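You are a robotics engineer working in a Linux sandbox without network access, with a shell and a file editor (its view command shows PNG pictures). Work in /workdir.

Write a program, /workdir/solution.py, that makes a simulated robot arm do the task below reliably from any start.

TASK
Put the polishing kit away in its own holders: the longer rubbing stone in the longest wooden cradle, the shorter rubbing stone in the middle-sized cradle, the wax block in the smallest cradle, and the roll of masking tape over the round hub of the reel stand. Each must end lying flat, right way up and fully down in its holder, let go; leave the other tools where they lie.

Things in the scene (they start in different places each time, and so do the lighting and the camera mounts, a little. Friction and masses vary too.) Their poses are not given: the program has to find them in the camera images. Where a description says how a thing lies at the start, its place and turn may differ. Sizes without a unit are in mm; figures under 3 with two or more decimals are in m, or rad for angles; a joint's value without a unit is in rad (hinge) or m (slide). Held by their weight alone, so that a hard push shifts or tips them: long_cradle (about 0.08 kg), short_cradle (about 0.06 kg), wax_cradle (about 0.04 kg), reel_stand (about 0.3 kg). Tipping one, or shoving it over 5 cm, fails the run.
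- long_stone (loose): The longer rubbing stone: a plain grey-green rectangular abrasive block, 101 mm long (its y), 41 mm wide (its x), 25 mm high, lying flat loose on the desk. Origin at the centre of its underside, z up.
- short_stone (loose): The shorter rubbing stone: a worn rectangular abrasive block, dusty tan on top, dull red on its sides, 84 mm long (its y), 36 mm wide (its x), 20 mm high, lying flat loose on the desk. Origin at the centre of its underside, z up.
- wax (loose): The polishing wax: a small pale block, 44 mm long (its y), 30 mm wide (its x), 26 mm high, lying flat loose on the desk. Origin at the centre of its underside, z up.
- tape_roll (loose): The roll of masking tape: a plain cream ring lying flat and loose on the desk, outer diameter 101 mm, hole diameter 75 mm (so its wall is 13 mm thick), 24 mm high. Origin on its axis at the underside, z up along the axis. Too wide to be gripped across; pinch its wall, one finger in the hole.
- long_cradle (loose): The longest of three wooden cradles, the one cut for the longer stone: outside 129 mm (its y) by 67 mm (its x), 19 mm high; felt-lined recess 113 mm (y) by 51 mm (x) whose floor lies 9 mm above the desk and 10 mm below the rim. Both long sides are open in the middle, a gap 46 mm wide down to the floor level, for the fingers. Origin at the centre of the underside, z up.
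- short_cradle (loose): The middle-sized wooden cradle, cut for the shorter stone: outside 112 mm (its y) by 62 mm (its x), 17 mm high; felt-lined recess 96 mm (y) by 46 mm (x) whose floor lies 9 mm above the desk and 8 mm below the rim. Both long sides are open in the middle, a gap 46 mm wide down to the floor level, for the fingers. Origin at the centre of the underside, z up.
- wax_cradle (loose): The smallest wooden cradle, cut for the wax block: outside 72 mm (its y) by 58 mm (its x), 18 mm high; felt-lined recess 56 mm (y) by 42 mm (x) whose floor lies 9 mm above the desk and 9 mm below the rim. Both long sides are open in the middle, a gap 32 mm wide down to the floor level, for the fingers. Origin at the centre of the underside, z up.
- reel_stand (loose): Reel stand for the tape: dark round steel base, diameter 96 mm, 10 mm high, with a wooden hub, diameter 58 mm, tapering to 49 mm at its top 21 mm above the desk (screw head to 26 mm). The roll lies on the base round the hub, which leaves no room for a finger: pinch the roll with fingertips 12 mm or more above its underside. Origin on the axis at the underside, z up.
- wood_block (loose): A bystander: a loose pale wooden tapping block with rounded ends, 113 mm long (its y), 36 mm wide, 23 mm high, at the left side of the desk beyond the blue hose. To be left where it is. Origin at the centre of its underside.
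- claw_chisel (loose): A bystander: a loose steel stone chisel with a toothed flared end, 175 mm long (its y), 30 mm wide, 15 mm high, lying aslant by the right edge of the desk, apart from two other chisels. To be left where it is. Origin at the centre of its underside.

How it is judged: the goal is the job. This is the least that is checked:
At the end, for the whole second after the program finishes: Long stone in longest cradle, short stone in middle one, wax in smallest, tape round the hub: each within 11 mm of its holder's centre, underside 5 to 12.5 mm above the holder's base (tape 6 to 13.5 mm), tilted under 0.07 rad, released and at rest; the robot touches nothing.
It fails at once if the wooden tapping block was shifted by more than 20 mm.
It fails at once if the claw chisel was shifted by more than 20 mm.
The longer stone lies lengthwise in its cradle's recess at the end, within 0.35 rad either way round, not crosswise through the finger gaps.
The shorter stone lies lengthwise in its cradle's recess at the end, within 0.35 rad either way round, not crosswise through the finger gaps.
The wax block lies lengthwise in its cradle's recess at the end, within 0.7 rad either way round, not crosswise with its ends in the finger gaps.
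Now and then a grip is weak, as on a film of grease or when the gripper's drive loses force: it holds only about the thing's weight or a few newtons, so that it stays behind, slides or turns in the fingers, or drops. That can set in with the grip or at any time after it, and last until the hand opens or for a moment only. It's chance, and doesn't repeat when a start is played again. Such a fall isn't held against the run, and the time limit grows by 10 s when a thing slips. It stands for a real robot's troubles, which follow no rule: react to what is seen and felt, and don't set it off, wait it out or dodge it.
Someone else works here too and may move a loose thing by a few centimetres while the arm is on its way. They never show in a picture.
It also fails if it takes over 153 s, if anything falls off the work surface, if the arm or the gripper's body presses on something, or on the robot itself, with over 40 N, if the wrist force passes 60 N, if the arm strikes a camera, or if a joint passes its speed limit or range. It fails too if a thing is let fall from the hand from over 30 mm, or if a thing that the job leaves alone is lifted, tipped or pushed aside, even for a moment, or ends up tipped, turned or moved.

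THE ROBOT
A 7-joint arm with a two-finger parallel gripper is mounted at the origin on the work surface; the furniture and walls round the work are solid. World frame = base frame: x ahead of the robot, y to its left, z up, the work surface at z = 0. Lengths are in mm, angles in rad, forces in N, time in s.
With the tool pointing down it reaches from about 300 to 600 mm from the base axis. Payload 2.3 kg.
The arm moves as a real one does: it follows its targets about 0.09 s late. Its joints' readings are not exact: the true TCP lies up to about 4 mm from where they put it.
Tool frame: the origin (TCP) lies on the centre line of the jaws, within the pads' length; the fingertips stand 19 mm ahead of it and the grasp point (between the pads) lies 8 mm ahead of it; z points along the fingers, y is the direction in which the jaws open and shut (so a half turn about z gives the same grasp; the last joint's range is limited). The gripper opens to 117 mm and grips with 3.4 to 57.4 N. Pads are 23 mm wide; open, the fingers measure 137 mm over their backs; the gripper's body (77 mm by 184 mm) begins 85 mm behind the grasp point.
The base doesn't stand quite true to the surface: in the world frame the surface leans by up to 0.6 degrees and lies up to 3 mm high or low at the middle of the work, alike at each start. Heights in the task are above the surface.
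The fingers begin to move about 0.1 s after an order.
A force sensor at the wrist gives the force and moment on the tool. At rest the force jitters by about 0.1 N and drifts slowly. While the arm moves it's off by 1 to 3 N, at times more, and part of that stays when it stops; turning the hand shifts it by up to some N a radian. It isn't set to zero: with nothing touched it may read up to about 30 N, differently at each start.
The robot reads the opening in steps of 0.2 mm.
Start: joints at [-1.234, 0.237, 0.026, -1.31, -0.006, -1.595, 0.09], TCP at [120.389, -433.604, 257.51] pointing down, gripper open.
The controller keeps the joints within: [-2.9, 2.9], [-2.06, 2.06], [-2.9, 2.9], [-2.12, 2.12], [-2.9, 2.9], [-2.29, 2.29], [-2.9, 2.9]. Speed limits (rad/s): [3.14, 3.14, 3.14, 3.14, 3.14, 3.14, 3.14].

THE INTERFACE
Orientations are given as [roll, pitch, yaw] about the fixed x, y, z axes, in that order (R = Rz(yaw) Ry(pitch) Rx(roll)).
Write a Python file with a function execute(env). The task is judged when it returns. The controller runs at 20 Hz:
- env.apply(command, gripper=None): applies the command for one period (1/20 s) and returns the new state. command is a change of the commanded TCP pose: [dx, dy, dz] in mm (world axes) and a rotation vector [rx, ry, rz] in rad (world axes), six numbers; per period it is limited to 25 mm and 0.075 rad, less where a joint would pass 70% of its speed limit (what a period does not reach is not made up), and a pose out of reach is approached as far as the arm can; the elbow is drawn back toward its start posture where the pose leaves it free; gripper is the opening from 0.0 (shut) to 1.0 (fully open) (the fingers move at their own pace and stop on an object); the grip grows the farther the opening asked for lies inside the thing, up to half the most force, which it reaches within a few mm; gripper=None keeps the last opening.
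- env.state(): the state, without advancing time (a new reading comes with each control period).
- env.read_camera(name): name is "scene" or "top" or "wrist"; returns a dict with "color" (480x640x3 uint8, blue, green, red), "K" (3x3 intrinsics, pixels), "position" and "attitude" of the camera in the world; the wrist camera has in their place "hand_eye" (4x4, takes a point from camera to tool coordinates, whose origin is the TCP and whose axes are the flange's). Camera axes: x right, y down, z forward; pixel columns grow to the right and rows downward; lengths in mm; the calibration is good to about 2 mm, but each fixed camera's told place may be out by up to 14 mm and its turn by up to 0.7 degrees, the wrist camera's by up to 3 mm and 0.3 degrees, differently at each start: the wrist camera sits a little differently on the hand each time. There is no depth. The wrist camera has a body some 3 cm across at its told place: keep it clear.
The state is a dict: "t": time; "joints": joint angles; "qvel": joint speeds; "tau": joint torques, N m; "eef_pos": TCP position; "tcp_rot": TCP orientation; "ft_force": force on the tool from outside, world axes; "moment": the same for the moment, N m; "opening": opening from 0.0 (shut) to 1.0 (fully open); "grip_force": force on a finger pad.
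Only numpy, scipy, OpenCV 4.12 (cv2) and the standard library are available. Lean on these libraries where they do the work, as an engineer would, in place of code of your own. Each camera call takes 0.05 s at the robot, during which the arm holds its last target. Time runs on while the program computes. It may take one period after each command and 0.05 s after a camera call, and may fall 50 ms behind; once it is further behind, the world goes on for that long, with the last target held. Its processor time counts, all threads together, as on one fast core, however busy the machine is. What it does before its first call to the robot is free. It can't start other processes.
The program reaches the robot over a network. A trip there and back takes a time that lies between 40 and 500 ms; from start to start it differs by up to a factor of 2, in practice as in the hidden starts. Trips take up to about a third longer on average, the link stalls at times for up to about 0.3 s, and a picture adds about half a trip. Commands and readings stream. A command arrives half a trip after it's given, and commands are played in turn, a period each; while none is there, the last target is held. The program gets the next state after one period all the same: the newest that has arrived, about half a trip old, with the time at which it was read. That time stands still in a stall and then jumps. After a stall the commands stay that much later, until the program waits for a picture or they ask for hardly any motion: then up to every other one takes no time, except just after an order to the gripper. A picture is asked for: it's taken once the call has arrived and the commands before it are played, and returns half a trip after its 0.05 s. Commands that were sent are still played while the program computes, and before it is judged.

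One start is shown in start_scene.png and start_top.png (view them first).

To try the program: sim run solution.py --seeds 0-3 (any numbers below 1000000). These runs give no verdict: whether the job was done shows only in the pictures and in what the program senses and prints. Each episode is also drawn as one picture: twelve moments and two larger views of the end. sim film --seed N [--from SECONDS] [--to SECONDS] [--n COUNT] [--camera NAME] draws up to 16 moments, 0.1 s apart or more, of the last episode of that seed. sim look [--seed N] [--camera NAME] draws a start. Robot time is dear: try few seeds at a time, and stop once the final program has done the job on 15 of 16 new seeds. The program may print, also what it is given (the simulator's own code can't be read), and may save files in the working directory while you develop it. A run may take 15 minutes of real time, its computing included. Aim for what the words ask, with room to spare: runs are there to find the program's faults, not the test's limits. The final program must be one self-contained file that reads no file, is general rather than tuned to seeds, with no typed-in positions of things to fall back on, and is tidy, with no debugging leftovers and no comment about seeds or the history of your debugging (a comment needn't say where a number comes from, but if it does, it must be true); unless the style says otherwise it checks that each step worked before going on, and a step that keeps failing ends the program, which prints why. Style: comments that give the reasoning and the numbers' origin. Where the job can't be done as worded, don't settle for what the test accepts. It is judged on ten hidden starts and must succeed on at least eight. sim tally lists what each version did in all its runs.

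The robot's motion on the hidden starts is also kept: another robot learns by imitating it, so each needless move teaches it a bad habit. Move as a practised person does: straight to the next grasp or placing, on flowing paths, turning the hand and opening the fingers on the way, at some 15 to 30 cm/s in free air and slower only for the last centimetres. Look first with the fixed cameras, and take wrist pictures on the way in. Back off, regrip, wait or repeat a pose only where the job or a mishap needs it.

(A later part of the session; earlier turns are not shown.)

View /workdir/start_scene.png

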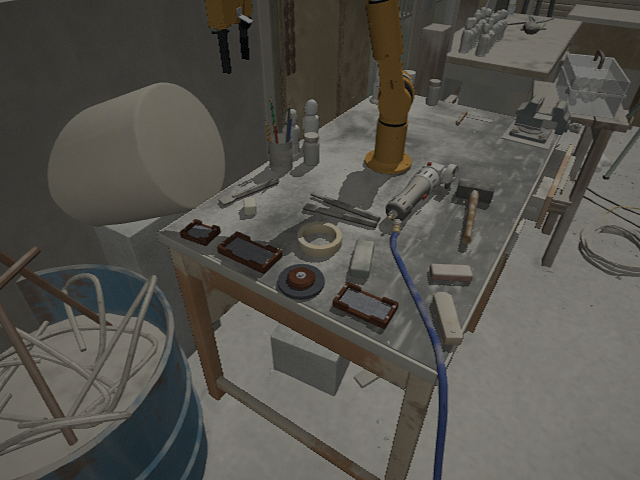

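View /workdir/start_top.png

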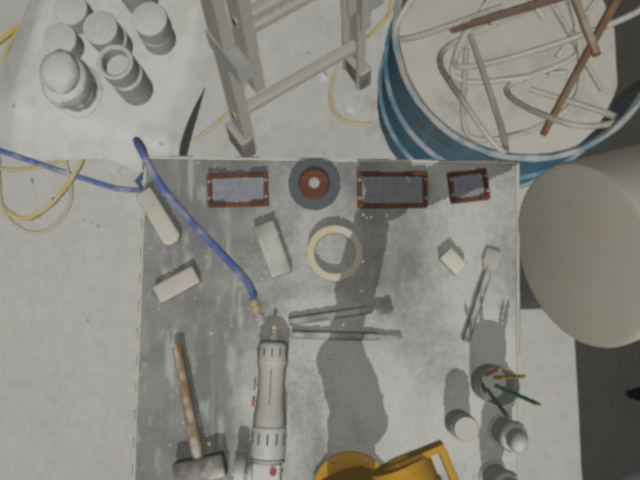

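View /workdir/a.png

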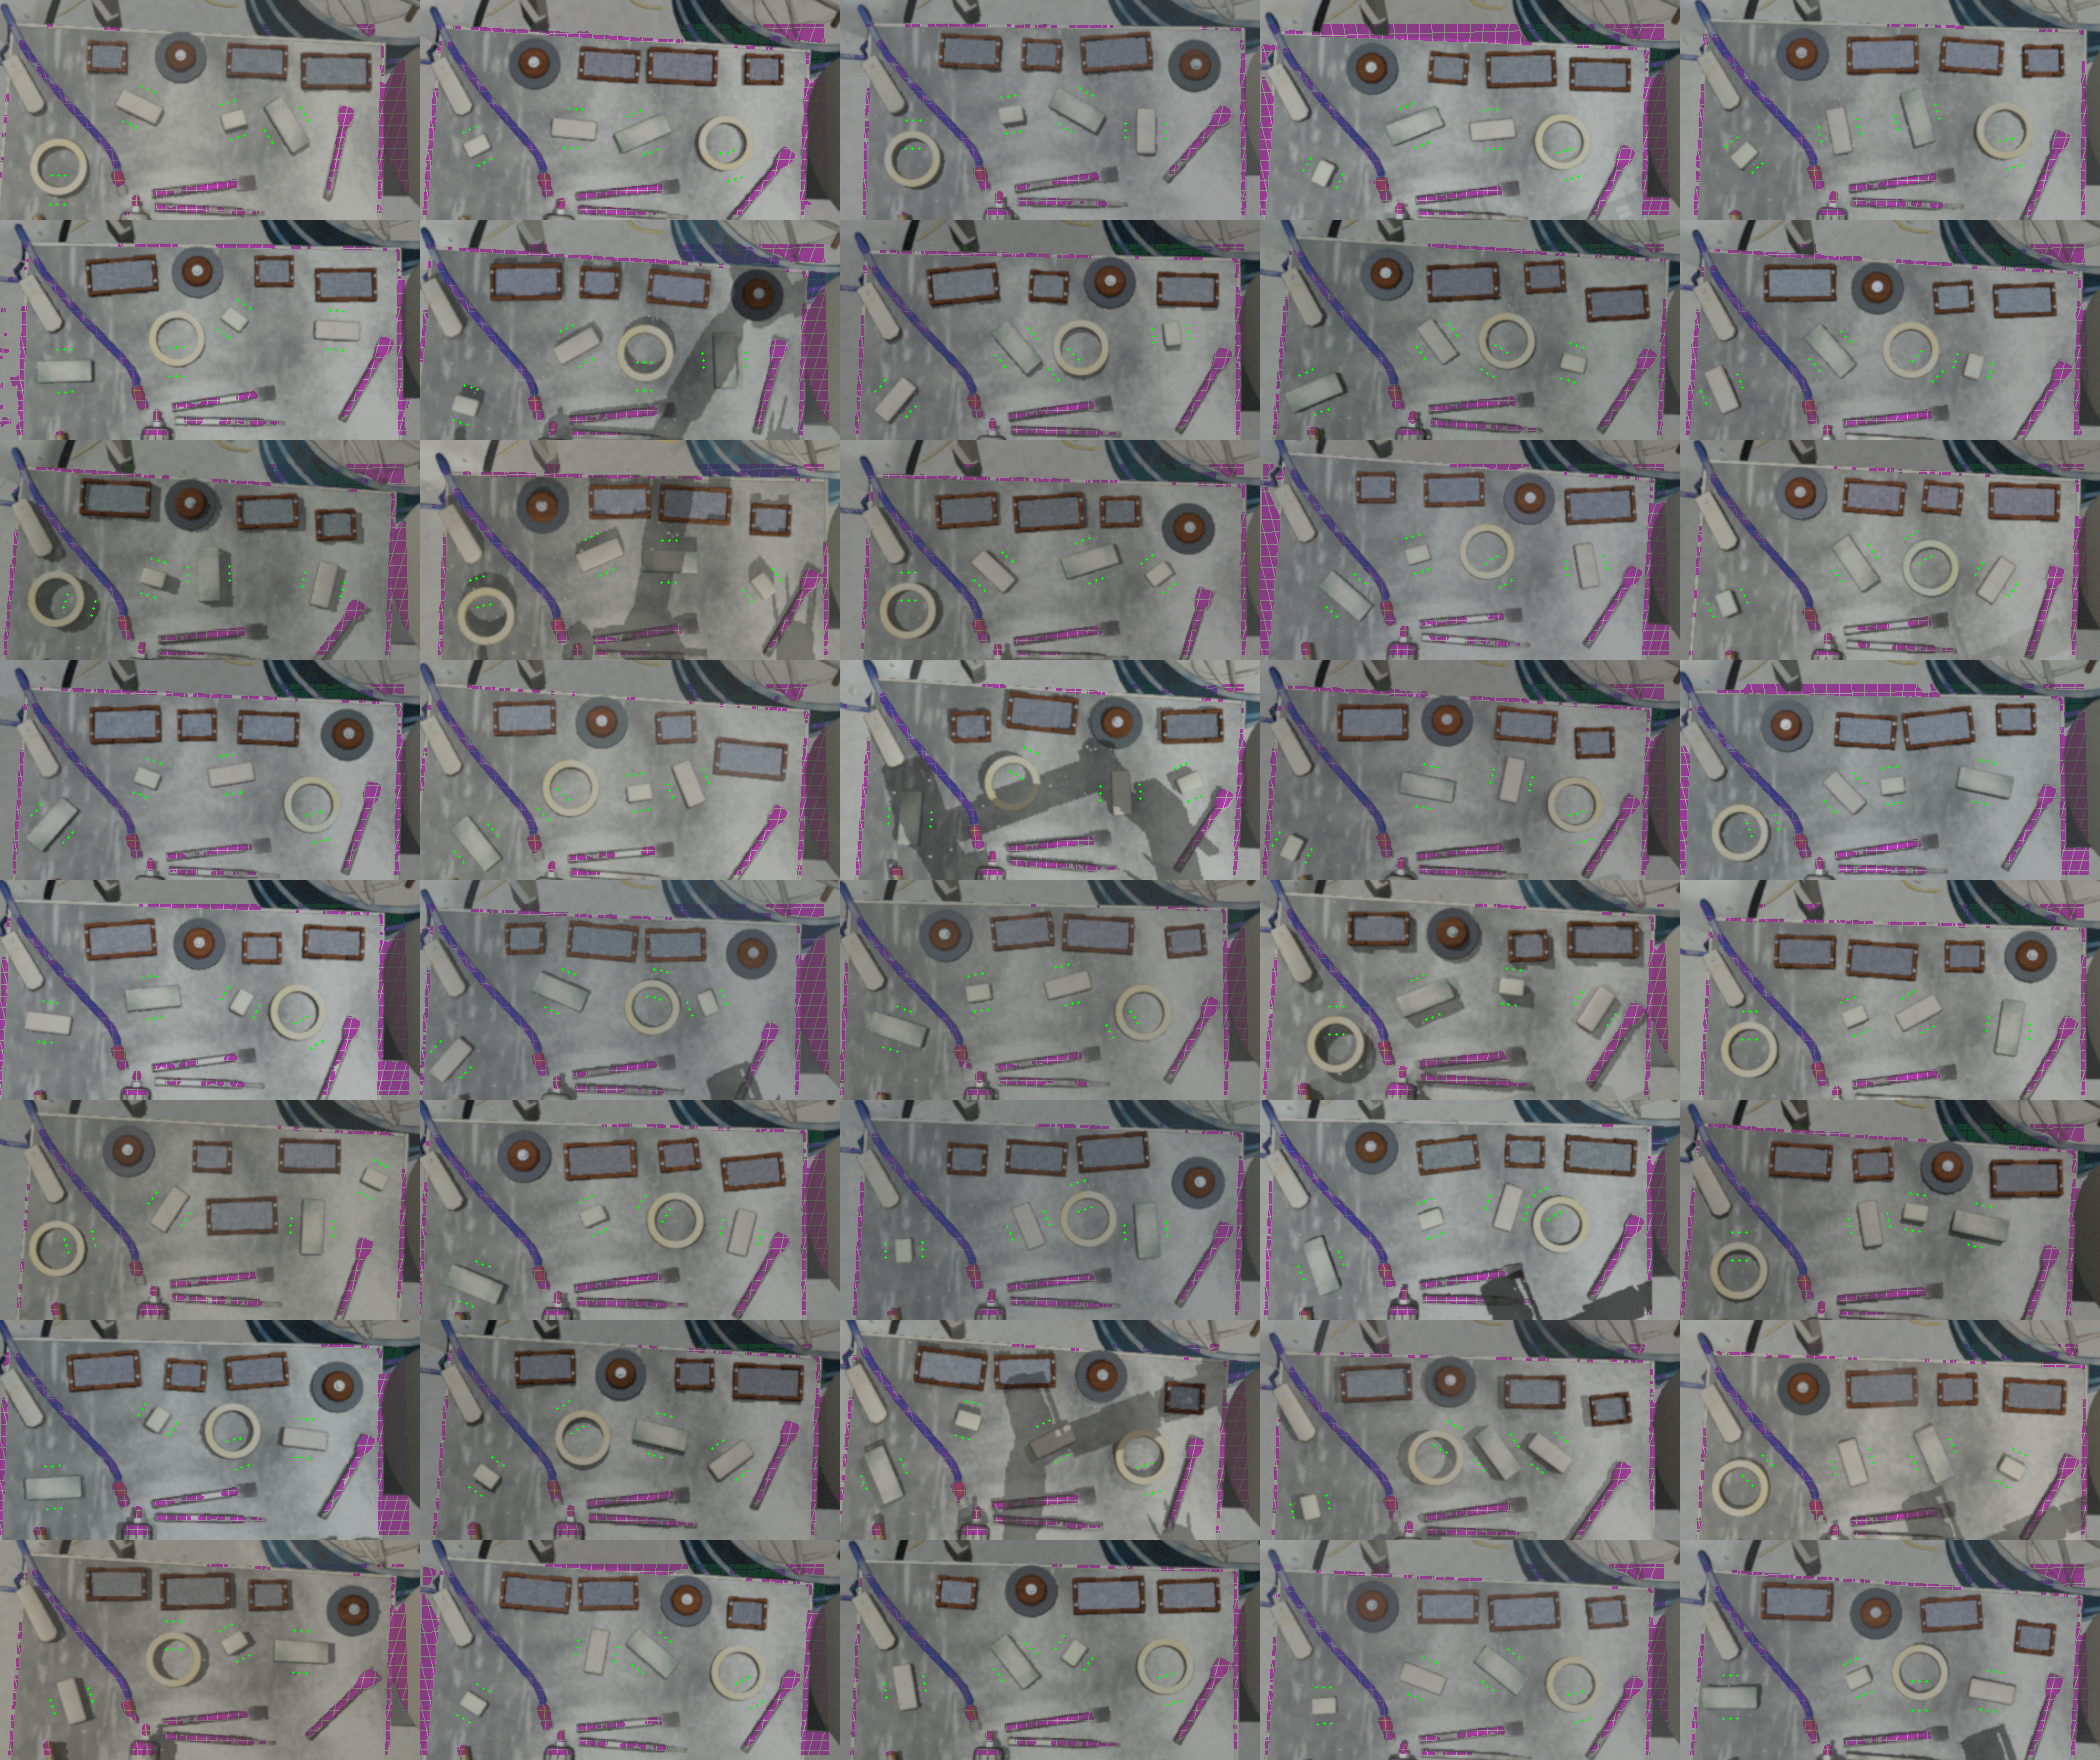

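```bash
cd /workdir; sim run dev.py --seeds 3-6
```

```text
seed 3: ran (46.55 s, 1.11 s of it while the program computed)
  peaks (forces smoothed over 0.04 s; joint_speed as a share of its limit): {'wrist_N': 5.37, 'joint_speed': 0.24}; upsets: ['long_stone was moved 25 mm at 3.2 s']
  printed:
       shifts [[-5.48 -5.63]
     [11.29 14.94]]
       4.34 tape 0.0 [0.88 0.28 0.14] [ 407.52 -166.76   -0.  ] [-0.  0.  0.]
       6.22 grip [15.74 28.68  1.57 24.89] [-0.43 -0.01 -0.46]
       held [-0.37  5.06 -0.05 -0.02] [0.93 0.83 0.49 0.42 0.84] 15.740402661661829 28.671999416374092
       8.76 reel stand 0.0 [0.71 0.31 0.3 ] [537.86  51.42  -0.  ] [ 0.11 -4.46 -0.  ]
       13.88 seat [-6.92  6.97  0.06] [0.12 0.03 0.08]
    14.2 s, tape: touched down +0 mm from its seat
       15.78 reel stand 0.0 [0.58 0.28 0.2 ] [538.44  52.05   0.  ] [0.58 0.63 0.  ]
       15.78 tape 0.0 [0.51 0.21 0.18] [536.72  50.04  -0.  ] [-1.15 -1.37 -0.  ]
       15.78 tape 10.0 [0.94 0.29 0.25] [535.43  51.73   0.  ] [-2.43  0.32  0.  ]
       15.78 tape 20.0 [0.54 0.31 0.27] [534.19  53.85  -0.  ] [-3.67  2.43 -0.  ]
       17.61 long stone 0.0 [0.85 0.48 0.4 ] [408.71 118.86   1.62] [-11.47  20.3   -0.  ]
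       19.95 grip [40.58 28.7   0.31 38.26] [ 0.45  0.13 -0.12]
       held [-1.66  1.48  0.04 -0.  ] [0.81 0.73 0.73 0.72 0.74] 40.58368879030882 28.697854578495026
       22.86 long cradle 0.0 [0.69 0.43 0.36] [ 524.64 -228.09    1.53] [ 0.88 -0.51 -0.  ]
       24.55 seat [-0.05  0.    2.59] [-0.03 -0.03  0.95]
       27.01 short stone 0.0 [0.91 0.47 0.37] [428.26 -43.26   1.37] [ 0.61 -1.92 -0.  ]
       28.89 grip [36.22 28.73 -0.02 19.11] [ 0.65 -0.04 -0.04]
       held [ 0.75  4.04 -0.02 -0.  ] [0.95 0.87 0.67 0.87 0.88] 36.22189046237843 28.69885504245758
       31.43 middle cradle 0.0 [0.7  0.35 0.35] [545.21 186.88   1.53] [ 2.87 -6.37 -0.01]
       33.08 seat [-0.08  0.    2.88] [ 0.05 -0.19  0.92]
       35.65 wax 0.0 [0.97 0.48 0.26] [391.21 308.96   1.36] [ 1.07 -2.75  0.01]
       37.92 grip [30.34 28.53  0.96 16.15] [ 0.46  0.3  -0.06]
       held [-1.31  0.37 -0.02  0.  ] [0.84 0.77 0.52 0.77 0.76] 30.342944889950523 28.528946042060852
       41.18 wax cradle 0.0 [0.76 0.4  0.3 ] [515.58 -63.38   1.63] [ 0.01 -0.12  0.  ]
       42.81 seat [0.09 0.   2.77] [ 0.01 -0.03  1.09]
    data/r8_30452.pkl
seed 4: ran (49.43 s, 1.11 s of it while the program computed)
  peaks (forces smoothed over 0.04 s; joint_speed as a share of its limit): {'wrist_N': 10.23, 'joint_speed': 0.47}
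  printed:
       shifts [[13.2   9.87]
     [-3.68 -3.8 ]]
       5.05 tape 0.0 [0.92 0.27 0.15] [417.99 -25.15  -0.  ] [ 0.  0. -0.]
       6.93 grip [16.12 27.85  1.97 19.73] [-1.01 -0.1  -0.66]
       held [-0.93  0.26 -0.02 -0.03] [0.88 0.8  0.51 0.5  0.8 ] 16.119689472786213 27.861436382091107
       9.28 reel stand 0.0 [0.67 0.32 0.25] [548.2   51.87  -0.  ] [-3.42 -1.39 -0.  ]
       11.30 seat [-0.69  0.    2.66] [0.16 0.03 0.31]
       13.53 wax 0.0 [0.92 0.38 0.  ] [420.72 112.34   1.34] [-2.73 -0.87  0.02]
       15.82 grip [30.34 28.67  0.4  41.4 ] [ 0.17  0.05 -0.04]
       held [ 0.56  0.14 -0.    0.  ] [0.8  0.73 0.65 0.72 0.72] 30.342944889950523 28.670834004878998
       18.38 wax cradle 0.0 [0.72 0.39 0.33] [541.67 -98.53   1.67] [ 1.87 -1.05  0.02]
       20.18 seat [-0.05  0.    2.73] [ 0.07 -0.03  0.95]
       22.63 short stone 0.0 [0.95 0.45 0.45] [ 418.1  -161.94    2.3 ] [-2.25 -1.24 -0.04]
       24.60 grip [36.22 28.7   0.15 33.01] [-0.44 -0.09 -0.07]
       held [-0.65  3.38  0.08 -0.  ] [0.78 0.79 0.62 0.8  0.65] 36.22189046237843 28.696039617061615
       27.80 middle cradle 0.0 [0.7  0.38 0.38] [554.15 193.71   1.5 ] [-1.7   2.77  0.01]
       33.05 seat [-6.72  6.68  3.03] [0.06 0.08 0.28]
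    33.2 s, short stone: touched down -0 mm from its seat
       34.92 middle cradle 0.0 [0.93 0.58 0.42] [554.76 193.     1.5 ] [ 0.61 -0.72  0.  ]
       34.92 short stone 0.0 [0.74 0.7  0.65] [554.92 195.24   1.52] [0.77 1.53 0.01]
       34.92 short stone 9.0 [0.99 0.65 0.38] [555.15 193.38   1.51] [ 1.   -0.34  0.01]
       34.92 short stone 20.0 [0.72 0.61 0.53] [555.17 191.55   1.53] [ 1.03 -2.16  0.02]
       37.56 long stone 0.0 [0.85 0.61 0.55] [360.13 286.69   2.06] [-4.32 -0.06  0.02]
       39.78 grip [40.58 28.66 -1.28 51.28] [ 0.07  0.02 -0.24]
       held [ 0.5   0.94 -0.04 -0.  ] [0.84 0.78 0.7  0.79 0.76] 40.58368879030882 28.695018589496613
       43.64 long cradle 0.0 [0.72 0.43 0.4 ] [ 526.97 -231.29    1.6 ] [ 2.47 -1.19  0.02]
       45.38 seat [0.01 0.   3.26] [-0.01 -0.05  1.01]
    data/r10_30103.pkl
seed 5: ran (44.83 s, 1.02 s of it while the program computed)
  peaks (forces smoothed over 0.04 s; joint_speed as a share of its limit): {'wrist_N': 9.55, 'joint_speed': 0.36}
  printed:
       shifts [[0.71 2.5  2.24]
     [1.95 2.17 0.93]]
       4.84 short stone 0.0 [0.99 0.47 0.38] [ 411.53 -162.59    2.01] [0. 0. 0.]
       6.88 grip [36.22 29.71  2.9  43.35] [-1.19  0.19 -0.39]
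       held [-0.37  4.01 -0.02 -0.  ] [0.87 0.79 0.79 0.66 0.77] 36.22189046237843 28.69523584842682
       9.62 middle cradle 0.0 [0.72 0.52 0.42] [548.93  52.09   1.49] [-2.83 -0.01  0.01]
       11.57 seat [-0.4   0.    2.74] [0.26 0.02 0.6 ]
       14.18 tape 0.0 [0.93 0.27 0.26] [412.27  93.85  -0.  ] [-4.62 -2.04 -0.  ]
       16.02 grip [15.93 27.94 -0.17 29.71] [ 0.29  0.02 -0.11]
       held [-0.22  2.5  -0.05 -0.02] [0.94 0.86 0.59 0.66 0.86] 15.740402661661829 27.55306400664722
       18.41 reel stand 0.0 [0.75 0.29 0.27] [546.17 189.89   0.  ] [-2.42 -0.07  0.  ]
       20.37 seat [-0.2   0.    2.71] [0.53 0.16 0.8 ]
       23.02 long stone 0.0 [0.87 0.61 0.51] [348.91 305.92   1.72] [-4.69 -1.13  0.01]
       25.29 grip [40.58 28.7   0.1  40.6 ] [ 0.23  0.1  -0.14]
       held [-0.06  5.3   0.    0.  ] [0.87 0.79 0.81 0.79 0.79] 40.58368879030882 28.6983722448349
       28.94 long cradle 0.0 [0.71 0.4  0.38] [ 529.45 -113.98    1.48] [-1.04 -1.32 -0.  ]
       30.77 seat [0.1  0.   3.47] [ 0.1  -0.09  1.1 ]
       33.72 wax 0.0 [0.95 0.32 0.28] [423.9  -33.56   2.56] [-1.45 -0.42 -0.02]
       36.03 grip [30.34 28.68  0.73 51.93] [-0.44 -0.07 -0.2 ]
       held [ 0.91  0.49 -0.01  0.  ] [0.82 0.75 0.46 0.75 0.74] 30.342944889950523 28.675493896007538
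       38.90 wax cradle 0.0 [0.77 0.4  0.32] [ 513.65 -245.96    1.65] [-1.49 -1.87 -0.01]
       40.61 seat [-0.27  0.    3.09] [ 0.13 -0.11  0.73]
    data/r9_27772.pkl
seed 6: ran (50.76 s, 1.12 s of it while the program computed)
  peaks (forces smoothed over 0.04 s; joint_speed as a share of its limit): {'wrist_N': 9.87, 'joint_speed': 0.37}
  printed:
       shifts [[-6.38 -5.69 -4.18]
     [ 9.23  7.33  8.82]]
       4.55 tape 0.0 [0.92 0.25 0.18] [ 410.95 -174.48   -0.  ] [-0. -0.  0.]
       6.40 grip [15.36 26.49  0.21 33.93] [-0.35  0.13 -0.39]
       held [ 1.71  1.66 -0.04 -0.01] [0.97 0.88 0.55 0.6  0.88] 14.98182903941307 28.31379484914038
       9.69 reel stand 0.0 [0.76 0.35 0.28] [540.32 194.21  -0.  ] [ 3.15  1.33 -0.  ]
       11.49 seat [-0.4   0.    3.59] [-0.02 -0.03  0.6 ]
       14.38 long stone 0.0 [0.91 0.6  0.56] [344.26 299.58   1.6 ] [ 4.95 -5.34 -0.01]
       16.78 grip [40.58 28.7  -0.05 54.86] [ 0.23  0.07 -0.11]
       held [-0.54  2.68  0.01 -0.  ] [0.83 0.75 0.79 0.75 0.75] 40.58368879030882 28.69525372982025
       19.97 long cradle 0.0 [0.72 0.43 0.32] [526.83  46.88   1.56] [ 0.63 -4.69 -0.01]
       21.93 seat [-0.    0.    4.14] [-0.05 -0.04  1.  ]
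       24.52 short stone 0.0 [0.95 0.46 0.41] [411.06 100.25   1.72] [ 2.28 -2.33 -0.01]
       26.57 grip [36.22 28.68  0.17 45.28] [-0.07 -0.02 -0.06]
    27.5 s, short stone: slipped from the fingers
       29.33 short stone 0.0 [0.95 0.44 0.34] [406.15  97.11   1.72] [-0.21 -1.7   3.14]
       29.33 short stone 9.0 [0.8  0.39 0.37] [406.78  95.95   1.72] [ 0.41 -2.86  3.15]
       29.33 short stone 20.0 [0.73 0.41 0.36] [407.59  95.38   1.72] [ 1.23 -3.43  3.15]
       31.47 grip [36.22 28.71  0.54 50.16] [-0.15 -0.11 -0.02]
       held [-1.21 -1.7   0.13  0.  ] [0.95 0.86 0.63 0.61 0.85] 36.22189046237843 28.699591755867004
       34.62 middle cradle 0.0 [0.74 0.46 0.43] [ 526.58 -227.81    1.58] [ 1.41 -2.12  0.  ]
       36.35 seat [-0.07  0.    3.14] [ 0.05 -0.06  0.93]
       39.49 wax 0.0 [0.95 0.32 0.  ] [420.   -48.77   2.81] [-0.39  0.35  0.02]
       41.83 grip [30.34 30.12  3.54 46.9 ] [-0.56 -0.13 -0.29]
       held [ 1.1  -0.02  0.   -0.  ] [0.82 0.74 0.48 0.74 0.74] 30.342944889950523 28.66859257221222
       44.67 wax cradle 0.0 [0.77 0.45 0.41] [ 522.12 -100.04    1.65] [ 1.27 -1.82 -0.01]
       46.48 seat [-0.3   0.    4.45] [-0.05  0.01  0.7 ]
    data/r11_28191.pkl
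seed 3 drawn, picture: /workdir/pics/film_13_3.png
seed 4 drawn, picture: /workdir/pics/film_13_4.png
seed 5 drawn, picture: /workdir/pics/film_13_5.png
seed 6 drawn, picture: /workdir/pics/film_13_6.png
4 run
```

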